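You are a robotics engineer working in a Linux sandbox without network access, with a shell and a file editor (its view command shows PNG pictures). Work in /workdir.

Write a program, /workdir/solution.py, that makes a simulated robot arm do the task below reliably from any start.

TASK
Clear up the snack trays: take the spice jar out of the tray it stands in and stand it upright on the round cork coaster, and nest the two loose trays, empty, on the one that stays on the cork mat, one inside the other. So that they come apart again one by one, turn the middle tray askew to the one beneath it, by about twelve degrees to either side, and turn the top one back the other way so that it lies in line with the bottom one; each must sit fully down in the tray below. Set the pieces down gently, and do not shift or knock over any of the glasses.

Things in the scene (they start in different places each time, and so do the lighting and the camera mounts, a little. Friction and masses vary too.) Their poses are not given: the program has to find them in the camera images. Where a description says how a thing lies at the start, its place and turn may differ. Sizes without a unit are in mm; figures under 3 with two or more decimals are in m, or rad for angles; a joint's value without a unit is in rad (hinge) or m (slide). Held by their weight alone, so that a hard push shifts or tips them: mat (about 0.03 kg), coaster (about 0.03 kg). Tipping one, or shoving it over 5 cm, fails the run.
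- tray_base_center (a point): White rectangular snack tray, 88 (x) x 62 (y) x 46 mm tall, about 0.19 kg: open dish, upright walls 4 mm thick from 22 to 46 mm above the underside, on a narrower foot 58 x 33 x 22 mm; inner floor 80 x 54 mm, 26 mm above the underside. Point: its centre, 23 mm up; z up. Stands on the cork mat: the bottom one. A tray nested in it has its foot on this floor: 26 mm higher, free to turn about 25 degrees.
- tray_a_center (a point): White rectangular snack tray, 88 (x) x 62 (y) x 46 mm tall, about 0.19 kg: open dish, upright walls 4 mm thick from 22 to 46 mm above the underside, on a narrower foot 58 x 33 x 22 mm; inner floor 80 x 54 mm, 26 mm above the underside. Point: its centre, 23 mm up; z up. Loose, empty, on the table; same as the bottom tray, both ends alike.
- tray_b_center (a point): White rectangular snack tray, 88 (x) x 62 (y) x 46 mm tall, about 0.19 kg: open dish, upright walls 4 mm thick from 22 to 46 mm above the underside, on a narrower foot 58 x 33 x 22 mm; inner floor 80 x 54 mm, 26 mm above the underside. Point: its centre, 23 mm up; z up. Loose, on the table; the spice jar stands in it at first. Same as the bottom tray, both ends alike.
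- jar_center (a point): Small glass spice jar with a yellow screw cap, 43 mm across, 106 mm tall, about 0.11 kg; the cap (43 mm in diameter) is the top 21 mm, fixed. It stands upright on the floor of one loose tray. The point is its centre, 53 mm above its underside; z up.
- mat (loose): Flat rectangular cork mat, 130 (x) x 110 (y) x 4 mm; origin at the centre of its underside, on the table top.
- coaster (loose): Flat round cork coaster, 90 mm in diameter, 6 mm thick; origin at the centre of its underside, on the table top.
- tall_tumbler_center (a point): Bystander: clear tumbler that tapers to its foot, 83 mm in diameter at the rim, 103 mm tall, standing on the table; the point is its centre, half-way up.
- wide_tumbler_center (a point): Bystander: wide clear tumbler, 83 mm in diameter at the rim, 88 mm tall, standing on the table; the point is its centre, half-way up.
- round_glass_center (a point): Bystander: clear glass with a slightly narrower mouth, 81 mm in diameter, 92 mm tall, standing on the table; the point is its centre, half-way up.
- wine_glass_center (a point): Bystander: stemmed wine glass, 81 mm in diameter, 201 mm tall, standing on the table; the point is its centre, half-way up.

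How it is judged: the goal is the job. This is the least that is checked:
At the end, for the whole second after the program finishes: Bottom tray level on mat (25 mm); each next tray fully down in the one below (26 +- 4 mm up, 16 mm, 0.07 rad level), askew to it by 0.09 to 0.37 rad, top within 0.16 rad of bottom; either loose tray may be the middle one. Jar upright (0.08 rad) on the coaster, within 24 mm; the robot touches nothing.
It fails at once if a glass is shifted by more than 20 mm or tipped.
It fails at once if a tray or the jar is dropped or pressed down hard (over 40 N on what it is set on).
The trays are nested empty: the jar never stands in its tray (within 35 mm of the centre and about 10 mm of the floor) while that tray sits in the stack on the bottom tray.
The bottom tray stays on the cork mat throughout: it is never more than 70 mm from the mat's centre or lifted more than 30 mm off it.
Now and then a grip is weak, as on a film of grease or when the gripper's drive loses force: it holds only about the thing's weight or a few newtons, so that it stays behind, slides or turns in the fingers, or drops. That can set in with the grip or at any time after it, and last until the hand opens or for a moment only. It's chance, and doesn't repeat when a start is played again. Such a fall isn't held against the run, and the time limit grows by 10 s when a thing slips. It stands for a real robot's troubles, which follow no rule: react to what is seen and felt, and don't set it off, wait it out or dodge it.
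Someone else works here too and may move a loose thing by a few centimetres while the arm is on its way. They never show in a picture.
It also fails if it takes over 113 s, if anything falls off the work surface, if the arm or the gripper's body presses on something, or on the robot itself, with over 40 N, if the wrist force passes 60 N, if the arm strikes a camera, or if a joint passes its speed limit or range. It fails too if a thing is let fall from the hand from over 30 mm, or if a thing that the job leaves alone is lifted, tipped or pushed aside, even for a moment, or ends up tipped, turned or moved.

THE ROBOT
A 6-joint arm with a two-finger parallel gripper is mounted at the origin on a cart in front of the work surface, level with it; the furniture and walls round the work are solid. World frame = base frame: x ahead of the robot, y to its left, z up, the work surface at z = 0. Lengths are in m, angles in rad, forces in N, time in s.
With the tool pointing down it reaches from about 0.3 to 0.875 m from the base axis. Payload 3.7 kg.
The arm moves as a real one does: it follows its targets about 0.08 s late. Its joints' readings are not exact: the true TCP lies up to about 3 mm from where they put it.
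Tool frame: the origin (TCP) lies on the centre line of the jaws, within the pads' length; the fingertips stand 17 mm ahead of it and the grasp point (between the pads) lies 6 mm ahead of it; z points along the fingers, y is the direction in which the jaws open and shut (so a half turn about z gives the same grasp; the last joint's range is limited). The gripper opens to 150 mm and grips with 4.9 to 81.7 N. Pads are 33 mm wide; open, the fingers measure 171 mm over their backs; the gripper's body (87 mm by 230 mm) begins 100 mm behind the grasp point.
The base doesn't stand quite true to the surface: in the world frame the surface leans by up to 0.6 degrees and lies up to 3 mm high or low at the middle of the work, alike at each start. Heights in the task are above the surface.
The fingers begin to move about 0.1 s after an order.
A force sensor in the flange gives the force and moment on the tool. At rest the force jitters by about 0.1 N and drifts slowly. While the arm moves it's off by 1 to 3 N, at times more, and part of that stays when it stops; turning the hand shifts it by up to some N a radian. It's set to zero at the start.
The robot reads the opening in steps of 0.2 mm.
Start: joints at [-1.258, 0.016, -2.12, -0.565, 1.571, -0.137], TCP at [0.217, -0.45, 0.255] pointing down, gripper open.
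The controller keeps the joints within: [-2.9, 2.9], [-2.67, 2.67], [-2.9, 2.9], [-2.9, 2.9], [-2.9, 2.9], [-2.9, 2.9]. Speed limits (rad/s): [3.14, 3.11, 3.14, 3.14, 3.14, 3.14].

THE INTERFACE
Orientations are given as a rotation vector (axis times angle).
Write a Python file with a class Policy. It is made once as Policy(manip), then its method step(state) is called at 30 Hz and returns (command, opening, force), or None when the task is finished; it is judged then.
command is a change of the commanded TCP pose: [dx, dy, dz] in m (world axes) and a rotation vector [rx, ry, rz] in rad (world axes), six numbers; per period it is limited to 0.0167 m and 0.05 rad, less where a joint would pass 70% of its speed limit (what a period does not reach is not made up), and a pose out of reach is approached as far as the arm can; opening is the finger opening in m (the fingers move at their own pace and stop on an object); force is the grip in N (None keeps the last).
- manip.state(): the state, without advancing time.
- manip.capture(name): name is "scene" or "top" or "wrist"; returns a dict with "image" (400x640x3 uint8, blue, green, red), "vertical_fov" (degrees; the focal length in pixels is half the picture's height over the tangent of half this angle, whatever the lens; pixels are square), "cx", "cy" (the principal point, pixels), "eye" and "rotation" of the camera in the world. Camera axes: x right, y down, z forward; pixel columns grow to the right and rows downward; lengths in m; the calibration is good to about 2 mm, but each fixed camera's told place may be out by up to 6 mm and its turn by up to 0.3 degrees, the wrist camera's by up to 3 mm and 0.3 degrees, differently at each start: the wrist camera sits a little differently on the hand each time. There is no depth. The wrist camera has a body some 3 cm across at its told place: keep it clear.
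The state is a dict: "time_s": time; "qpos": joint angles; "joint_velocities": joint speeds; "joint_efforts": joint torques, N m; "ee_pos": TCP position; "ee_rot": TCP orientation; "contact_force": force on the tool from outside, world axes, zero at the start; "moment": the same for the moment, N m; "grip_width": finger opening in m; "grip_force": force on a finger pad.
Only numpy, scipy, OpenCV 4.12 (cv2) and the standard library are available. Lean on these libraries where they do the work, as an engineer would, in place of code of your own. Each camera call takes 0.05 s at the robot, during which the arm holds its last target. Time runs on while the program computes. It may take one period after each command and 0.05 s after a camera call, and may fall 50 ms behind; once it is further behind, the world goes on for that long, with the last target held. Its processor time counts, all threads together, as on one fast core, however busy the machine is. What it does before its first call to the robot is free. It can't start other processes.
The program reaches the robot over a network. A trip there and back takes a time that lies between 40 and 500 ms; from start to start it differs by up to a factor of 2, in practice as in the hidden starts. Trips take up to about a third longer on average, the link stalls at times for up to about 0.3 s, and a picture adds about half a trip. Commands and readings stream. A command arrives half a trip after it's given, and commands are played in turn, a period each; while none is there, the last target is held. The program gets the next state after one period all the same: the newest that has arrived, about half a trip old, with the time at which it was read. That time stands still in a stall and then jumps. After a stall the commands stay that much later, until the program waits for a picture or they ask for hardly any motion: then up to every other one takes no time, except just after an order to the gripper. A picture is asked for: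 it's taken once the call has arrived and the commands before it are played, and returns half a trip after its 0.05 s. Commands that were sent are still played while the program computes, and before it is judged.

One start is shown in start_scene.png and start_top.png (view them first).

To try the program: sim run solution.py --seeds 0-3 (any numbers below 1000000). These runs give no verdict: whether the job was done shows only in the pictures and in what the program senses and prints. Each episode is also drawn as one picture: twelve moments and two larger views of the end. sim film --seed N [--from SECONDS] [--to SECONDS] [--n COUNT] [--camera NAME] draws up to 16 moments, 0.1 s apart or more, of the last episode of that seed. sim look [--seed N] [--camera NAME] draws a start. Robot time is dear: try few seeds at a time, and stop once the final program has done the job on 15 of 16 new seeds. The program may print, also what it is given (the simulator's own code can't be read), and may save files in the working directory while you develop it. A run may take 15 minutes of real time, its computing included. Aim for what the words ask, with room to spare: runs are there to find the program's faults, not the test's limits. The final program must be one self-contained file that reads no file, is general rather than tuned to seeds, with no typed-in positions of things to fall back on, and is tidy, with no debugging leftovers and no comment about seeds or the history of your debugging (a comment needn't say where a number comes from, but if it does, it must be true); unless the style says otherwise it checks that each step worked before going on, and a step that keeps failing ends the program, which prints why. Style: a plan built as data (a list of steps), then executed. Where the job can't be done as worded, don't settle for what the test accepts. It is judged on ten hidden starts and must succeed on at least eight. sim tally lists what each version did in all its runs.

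```bash
cd /workdir; ls -la; sim --help; nproc; python3 -V
```

View /workdir/start_scene.png

View /workdir/start_top.png

```text
total 648
drwxr-xr-x  3 agent agent   4096 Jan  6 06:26 .
drwxr-xr-x 23 root  root    4096 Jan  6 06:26 ..
drwxr-xr-x  2 agent agent   4096 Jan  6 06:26 pics
-rw-r--r--  1 agent agent 334415 Jan  1  1970 start_scene.png
-rw-r--r--  1 agent agent 313956 Jan  1  1970 start_top.png
usage: sim [-h] {run,look,film,tally} ...

positional arguments:
  {run,look,film,tally}

options:
  -h, --help            show this help message and exit
4
Python 3.13.15
```

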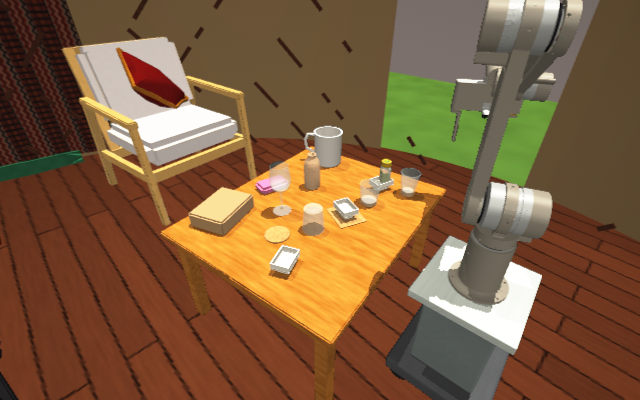

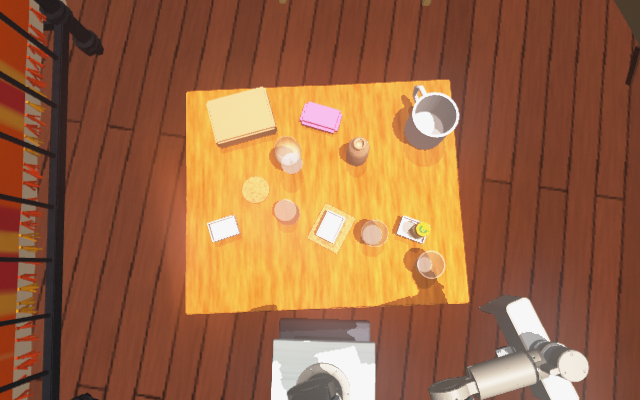

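```bash
cd /workdir; for c in run look film tally; do sim $c --help; done; ls pics; sim look --seed 1; sim look --seed 1 --camera wrist; ls pics; python3 -c "import scipy,numpy;print(scipy.__version__,numpy.__version__)"; pip list 2>/dev/null
```

```text
usage: sim run [-h] [--seeds SEEDS] [--film] program

positional arguments:
  program

options:
  -h, --help     show this help message and exit
  --seeds SEEDS
  --film
usage: sim look [-h] [--seed SEED] [--camera CAMERA]

options:
  -h, --help       show this help message and exit
  --seed SEED
  --camera CAMERA
usage: sim film [-h] [--seed SEED] [--from START] [--to STOP] [--n N]
                [--camera CAMERA]

options:
  -h, --help       show this help message and exit
  --seed SEED
  --from START
  --to STOP
  --n N
  --camera CAMERA
usage: sim tally [-h] [program]

positional arguments:
  program

options:
  -h, --help  show this help message and exit
picture: /workdir/pics/look_1.png
picture: /workdir/pics/look_2.png
look_1.png
look_2.png
1.16.1 2.3.5
```

```bash
cd /workdir; for s in 2 3 4 5 6 7; do sim look --seed $s --camera top; done; python3 -c "
import cv2,glob
for f in sorted(glob.glob('pics/*')): print(f,cv2.imread(f).shape)"
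```

View /workdir/pics/look_1.png

View /workdir/pics/look_2.png

```text
picture: /workdir/pics/look_3.png
picture: /workdir/pics/look_4.png
picture: /workdir/pics/look_5.png
picture: /workdir/pics/look_6.png
picture: /workdir/pics/look_7.png
picture: /workdir/pics/look_8.png
pics/look_1.png (400, 640, 3)
pics/look_2.png (400, 640, 3)
pics/look_3.png (400, 640, 3)
pics/look_4.png (400, 640, 3)
pics/look_5.png (400, 640, 3)
pics/look_6.png (400, 640, 3)
pics/look_7.png (400, 640, 3)
pics/look_8.png (400, 640, 3)
```

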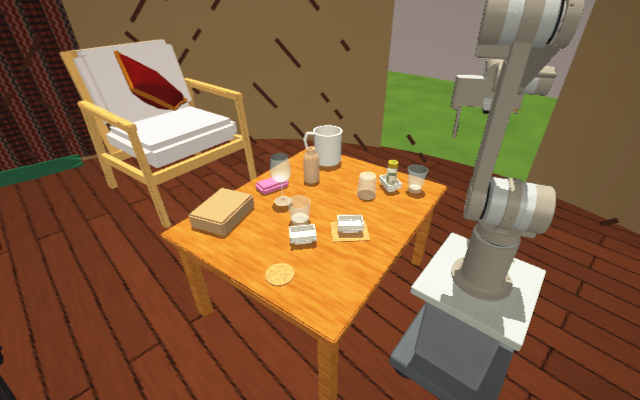

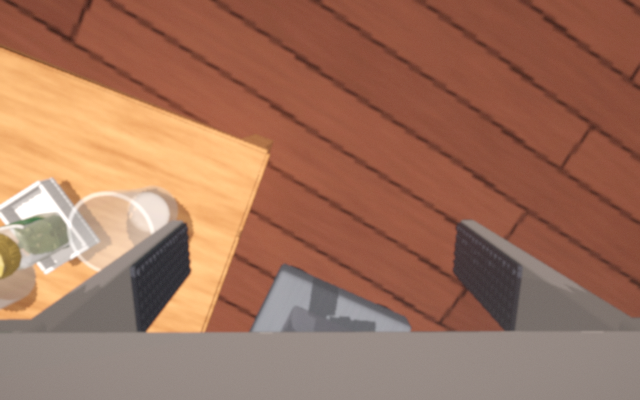

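```bash
cd /workdir; python3 -c "
import cv2,numpy as np
ims=[cv2.resize(cv2.imread(f'pics/look_{i}.png')[60:330,165:485],None,fx=2,fy=2,interpolation=cv2.INTER_CUBIC) for i in range(3,9)]
cv2.imwrite('m.png',np.vstack([np.hstack(ims[:3]),np.hstack(ims[3:])]))"
```

View /workdir/m.png

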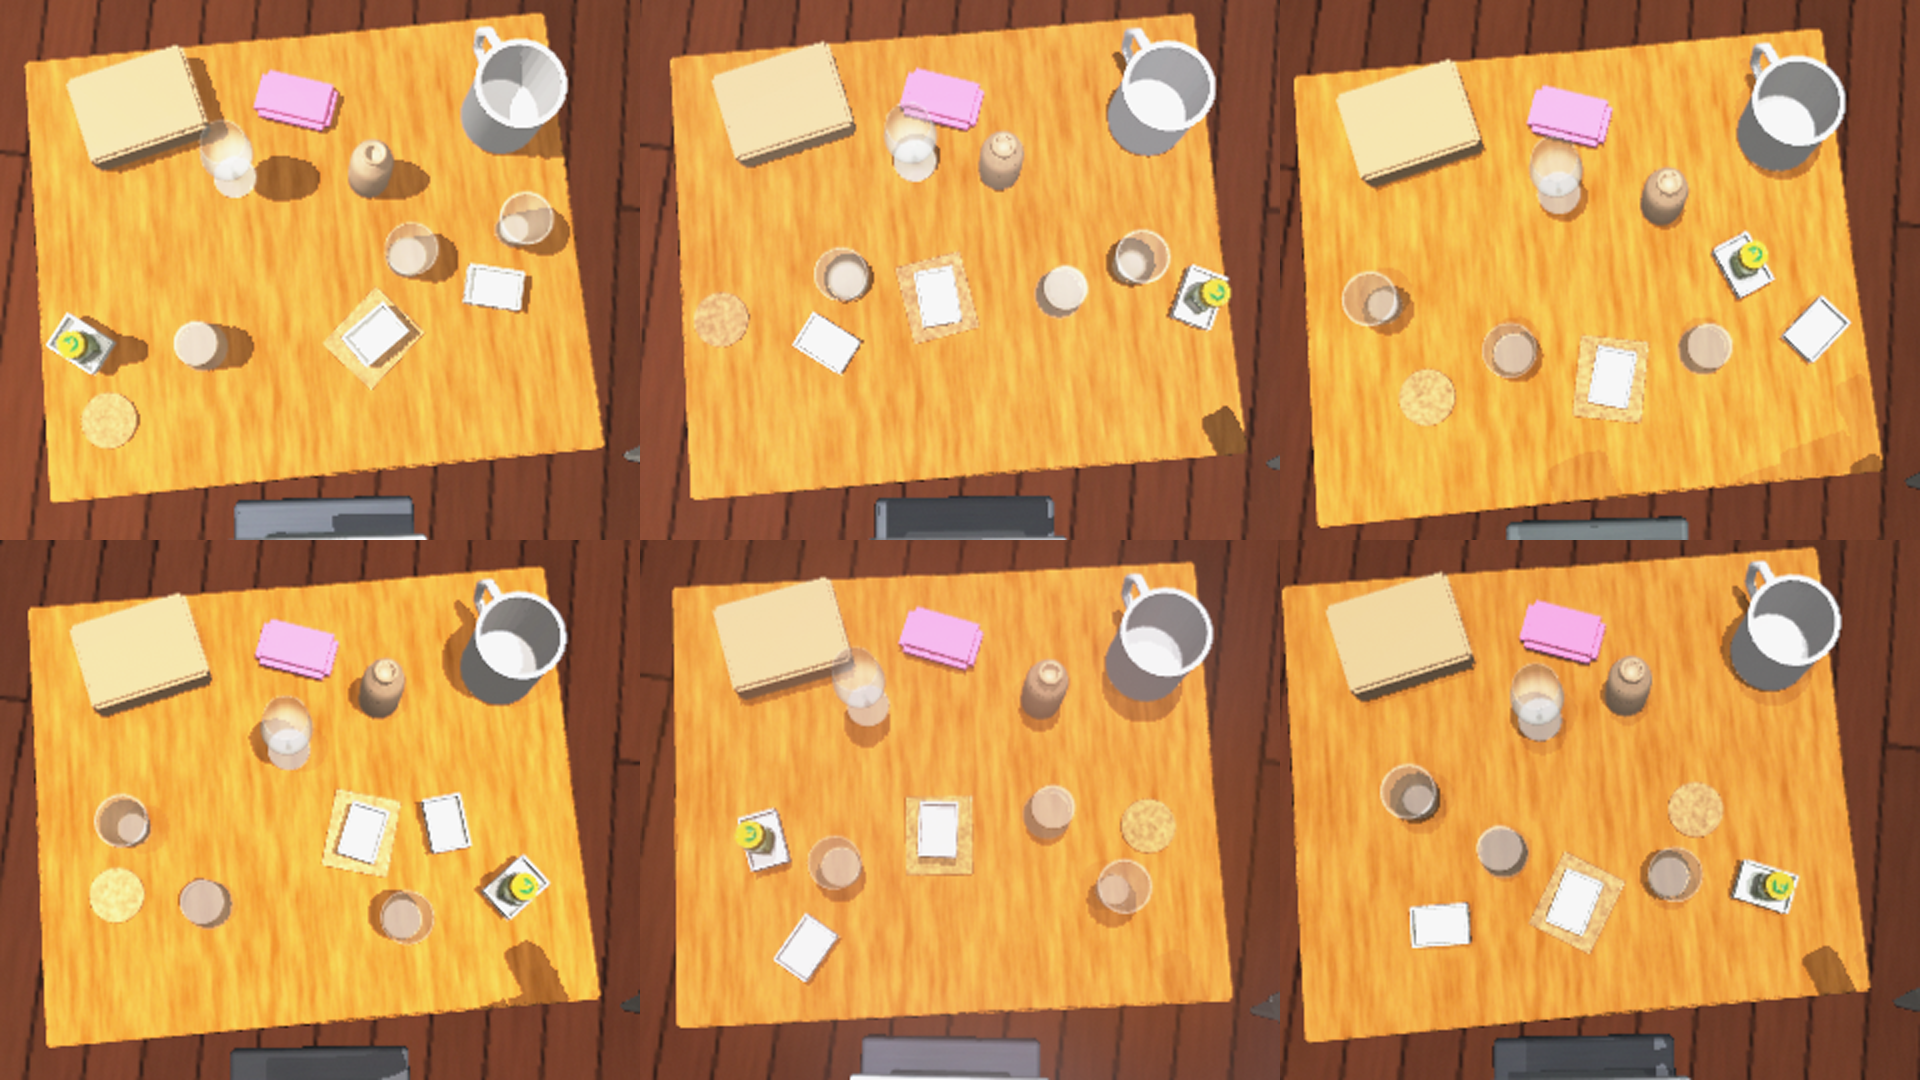

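```bash
mkdir -p /workdir/dev /workdir/data; cd /workdir; cat > dev/probe.py <<'E'
import numpy as np, pickle, time, os
from scipy.spatial.transform import Rotation as R
np.set_printoptions(precision=4,suppress=True,linewidth=200)
class Policy:
    def __init__(s,m):
        s.m=m; s.st=m.state(); print(s.st); s.p=np.array(s.st['ee_pos']); s.r=R.from_rotvec(s.st['ee_rot']); s.g=s.run(); s.op=0.15; s.log=[]; s.caps=[]
    def cap(s,n):
        c=s.m.capture(n); st=s.m.state(); s.caps.append((n,c,st)); 
        print(n,st['time_s'],{k:v for k,v in c.items() if k!='image'}, np.array(st['qpos']),np.array(st['ee_pos']))
        if n=='wrist':
            r=R.from_rotvec(st['ee_rot']); rot=np.array(c['rotation']); rot=R.from_rotvec(rot).as_matrix() if rot.size==3 else rot
            print('  inhand',r.inv().apply(np.array(c['eye'])-st['ee_pos']), (r.as_matrix().T@rot).ravel())
    def mv(s,p,yaw,T):
        r=R.from_euler('z',yaw)*R.from_euler('x',np.pi)
        dp=np.array(p)-s.p; dr=(r*s.r.inv()).as_rotvec(); n=int(T*30)
        u=np.linspace(0,1,n+1); u=np.diff(10*u**3-15*u**4+6*u**5)
        for k in u:
            s.p=s.p+dp*k
            yield np.r_[dp*k,dr*k]
        s.r=r
        for k in range(8): yield np.zeros(6)
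    def run(s):
        s.cap('top');s.cap('scene');s.cap('wrist')
        print(s.r.as_matrix())
        y0=s.r.as_euler('ZYX')[0]; print(y0)
        yield from s.mv([.45,-.25,.26],0,2.5); s.cap('wrist')
        s.op=0.085
        yield from s.mv([.5,-.25,.2],0,1.5); s.cap('wrist');s.cap('top');s.cap('scene')
        yield from s.mv([.5,0,.2],0,1.5); s.cap('wrist')
        yield from s.mv([.5,0,.12],0,1.); s.cap('wrist')
        yield from s.mv([.5,0,.22],0,1.); 
        yield from s.mv([.52,.25,.22],1.5,2.); s.cap('wrist');s.cap('top');s.cap('scene')
        s.op=0
        yield from s.mv([.5,.28,.15],1.5,2.); s.cap('wrist')
        pickle.dump((s.caps,s.log),open('data/probe.pkl','wb'))
    def step(s,st):
        s.log.append((st,s.p.copy()))
        try: c=next(s.g)
        except StopIteration: return None
        return c,s.op,20
E
time sim run dev/probe.py --seeds 0
```

```text
seed 0: ran (17.95 s)
  peaks (forces smoothed over 0.04 s; joint_speed as a share of its limit): {'wrist_N': 0.91, 'joint_speed': 0.31}
  printed:
    {'time_s': 0.0, 'qpos': array([-1.2578,  0.0164, -2.1205, -0.5643,  1.5708, -0.1368]), 'joint_velocities': array([ 0.0008, -0.0006, -0.0014, -0.0006, -0.0016, -0.    ]), 'joint_efforts': array([ -0.0614, -17.0459,  16.8479,  -4.7998,  -0.0127,   0.0119]), 'ee_pos': array([ 0.2172, -0.4497,  0.2548]), 'ee_rot': array([-2.6599,  1.6695,  0.0021]), 'contact_force': array([0., 0., 0.]), 'moment': array([-0.0001, -0.001 ,  0.0006]), 'grip_force': 0.0, 'grip_width': 0.150054}
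    top 0.1833 {'vertical_fov': 49.92334253659023, 'cx': 319.66972356824124, 'cy': 203.29634125740247, 'eye': array([0.386 , 0.0226, 1.3902]), 'rotation': array([-2.1518,  2.1467, -0.1424])} [-1.2578  0.0164 -2.1205 -0.5643  1.5708 -0.1368] [ 0.2173 -0.4497  0.2548]
    scene 0.425 {'vertical_fov': 62.62227269774208, 'cx': 326.09885086508626, 'cy': 194.39678697489595, 'eye': array([-0.0829,  0.8046,  0.754 ]), 'rotation': array([-0.7645,  2.4006, -1.2756])} [-1.2578  0.0164 -2.1205 -0.5643  1.5708 -0.1368] [ 0.2172 -0.4497  0.2548]
    wrist 0.675 {'vertical_fov': 55.48319992023851, 'cx': 311.99272239096024, 'cy': 201.92539401575092, 'eye': array([ 0.2542, -0.5132,  0.4454]), 'rotation': array([ 0.684 , -2.9955, -0.3422])} [-1.2578  0.0164 -2.1205 -0.5643  1.5708 -0.1368] [ 0.2173 -0.4497  0.2548]
      inhand [ 0.0729 -0.0057 -0.1908] [-0.0009 -0.9747 -0.2237  1.     -0.0008 -0.0004  0.0002 -0.2237  0.9747]
    [[ 0.4348 -0.9005 -0.0005]
     [-0.9005 -0.4348  0.0017]
     [-0.0018 -0.0003 -1.    ]]
    -1.120991064835512
    wrist 3.6917 {'vertical_fov': 55.48319992023851, 'cx': 311.99272239096024, 'cy': 201.92539401575092, 'eye': array([ 0.5226, -0.2449,  0.4517]), 'rotation': array([ 2.1017, -2.1044, -0.2364])} [-0.6413  0.0438 -2.0728 -0.5475  1.5716 -0.641 ] [ 0.4501 -0.2506  0.2608]
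      inhand [ 0.0729 -0.0057 -0.1908] [-0.001  -0.9747 -0.2237  1.     -0.0009 -0.0005  0.0003 -0.2237  0.9747]
    wrist 5.7333 {'vertical_fov': 55.48319992023851, 'cx': 311.99272239096024, 'cy': 201.92539401575092, 'eye': array([ 0.5727, -0.2447,  0.3919]), 'rotation': array([ 2.1022, -2.1042, -0.2359])} [-0.587   0.2398 -2.0616 -0.7326  1.5717 -0.5869] [ 0.5002 -0.2505  0.2009]
      inhand [ 0.0729 -0.0057 -0.1908] [-0.0009 -0.9747 -0.2237  1.     -0.0008 -0.0004  0.0002 -0.2237  0.9747]
    top 5.975 {'vertical_fov': 49.92334253659023, 'cx': 319.66972356824124, 'cy': 203.29634125740247, 'eye': array([0.386 , 0.0226, 1.3902]), 'rotation': array([-2.1518,  2.1467, -0.1424])} [-0.587   0.2398 -2.0616 -0.7326  1.5717 -0.5869] [ 0.5002 -0.2505  0.2009]
    scene 6.2083 {'vertical_fov': 62.62227269774208, 'cx': 326.09885086508626, 'cy': 194.39678697489595, 'eye': array([-0.0829,  0.8046,  0.754 ]), 'rotation': array([-0.7645,  2.4006, -1.2756])} [-0.587   0.2401 -2.0616 -0.7326  1.5717 -0.5869] [ 0.5002 -0.2505  0.2008]
    wrist 8.2417 {'vertical_fov': 55.48319992023851, 'cx': 311.99272239096024, 'cy': 201.92539401575092, 'eye': array([0.5725, 0.0054, 0.3917]), 'rotation': array([ 2.1022, -2.1039, -0.2362])} [-0.1377  0.1143 -2.2258 -0.7713  1.5707 -0.1378] [ 0.5    -0.0004  0.2008]
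      inhand [ 0.0729 -0.0057 -0.1908] [-0.0009 -0.9747 -0.2237  1.     -0.0008 -0.0004  0.0002 -0.2237  0.9747]
    wrist 9.775 {'vertical_fov': 55.48319992023851, 'cx': 311.99272239096024, 'cy': 201.92539401575092, 'eye': array([0.5728, 0.0052, 0.3115]), 'rotation': array([ 2.1019, -2.1039, -0.2366])} [-0.1379  0.3188 -2.3382 -1.0881  1.5707 -0.1378] [ 0.5003 -0.0006  0.1208]
      inhand [ 0.0729 -0.0057 -0.1906] [-0.0009 -0.9746 -0.224   1.     -0.0008 -0.0005  0.0003 -0.224   0.9746]
    wrist 13.575 {'vertical_fov': 55.48319992023851, 'cx': 311.99272239096024, 'cy': 201.92539401575092, 'eye': array([0.5194, 0.3223, 0.4116]), 'rotation': array([ 2.9161, -0.1046, -0.0121])} [ 0.328   0.2424 -1.9785 -0.6509  1.5725 -1.172 ] [0.5201 0.2495 0.2207]
      inhand [ 0.0729 -0.0058 -0.1907] [-0.0009 -0.9747 -0.2237  1.     -0.0008 -0.0005  0.0003 -0.2237  0.9747]
    top 13.8083 {'vertical_fov': 49.92334253659023, 'cx': 319.66972356824124, 'cy': 203.29634125740247, 'eye': array([0.386 , 0.0226, 1.3902]), 'rotation': array([-2.1518,  2.1467, -0.1424])} [ 0.328   0.2424 -1.9783 -0.6509  1.5725 -1.172 ] [0.5202 0.2495 0.2208]
    scene 14.05 {'vertical_fov': 62.62227269774208, 'cx': 326.09885086508626, 'cy': 194.39678697489595, 'eye': array([-0.0829,  0.8046,  0.754 ]), 'rotation': array([-0.7645,  2.4006, -1.2756])} [ 0.328   0.2424 -1.9783 -0.6509  1.5725 -1.172 ] [0.5202 0.2495 0.2208]
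    wrist 16.5833 {'vertical_fov': 55.48319992023851, 'cx': 311.99272239096024, 'cy': 201.92539401575092, 'eye': array([0.4996, 0.3523, 0.3418]), 'rotation': array([ 2.9162, -0.1047, -0.0113])} [ 0.3895  0.3652 -2.0883 -0.8841  1.5723 -1.1104] [0.5003 0.2795 0.1509]
      inhand [ 0.0729 -0.0057 -0.1908] [-0.0009 -0.9747 -0.2237  1.     -0.0008 -0.0004  0.0002 -0.2237  0.9747]
seed 0 drawn, picture: /workdir/pics/film_1_0.png
1 run

real	0m16.936s
user	0m0.033s
sys	0m0.000s
```

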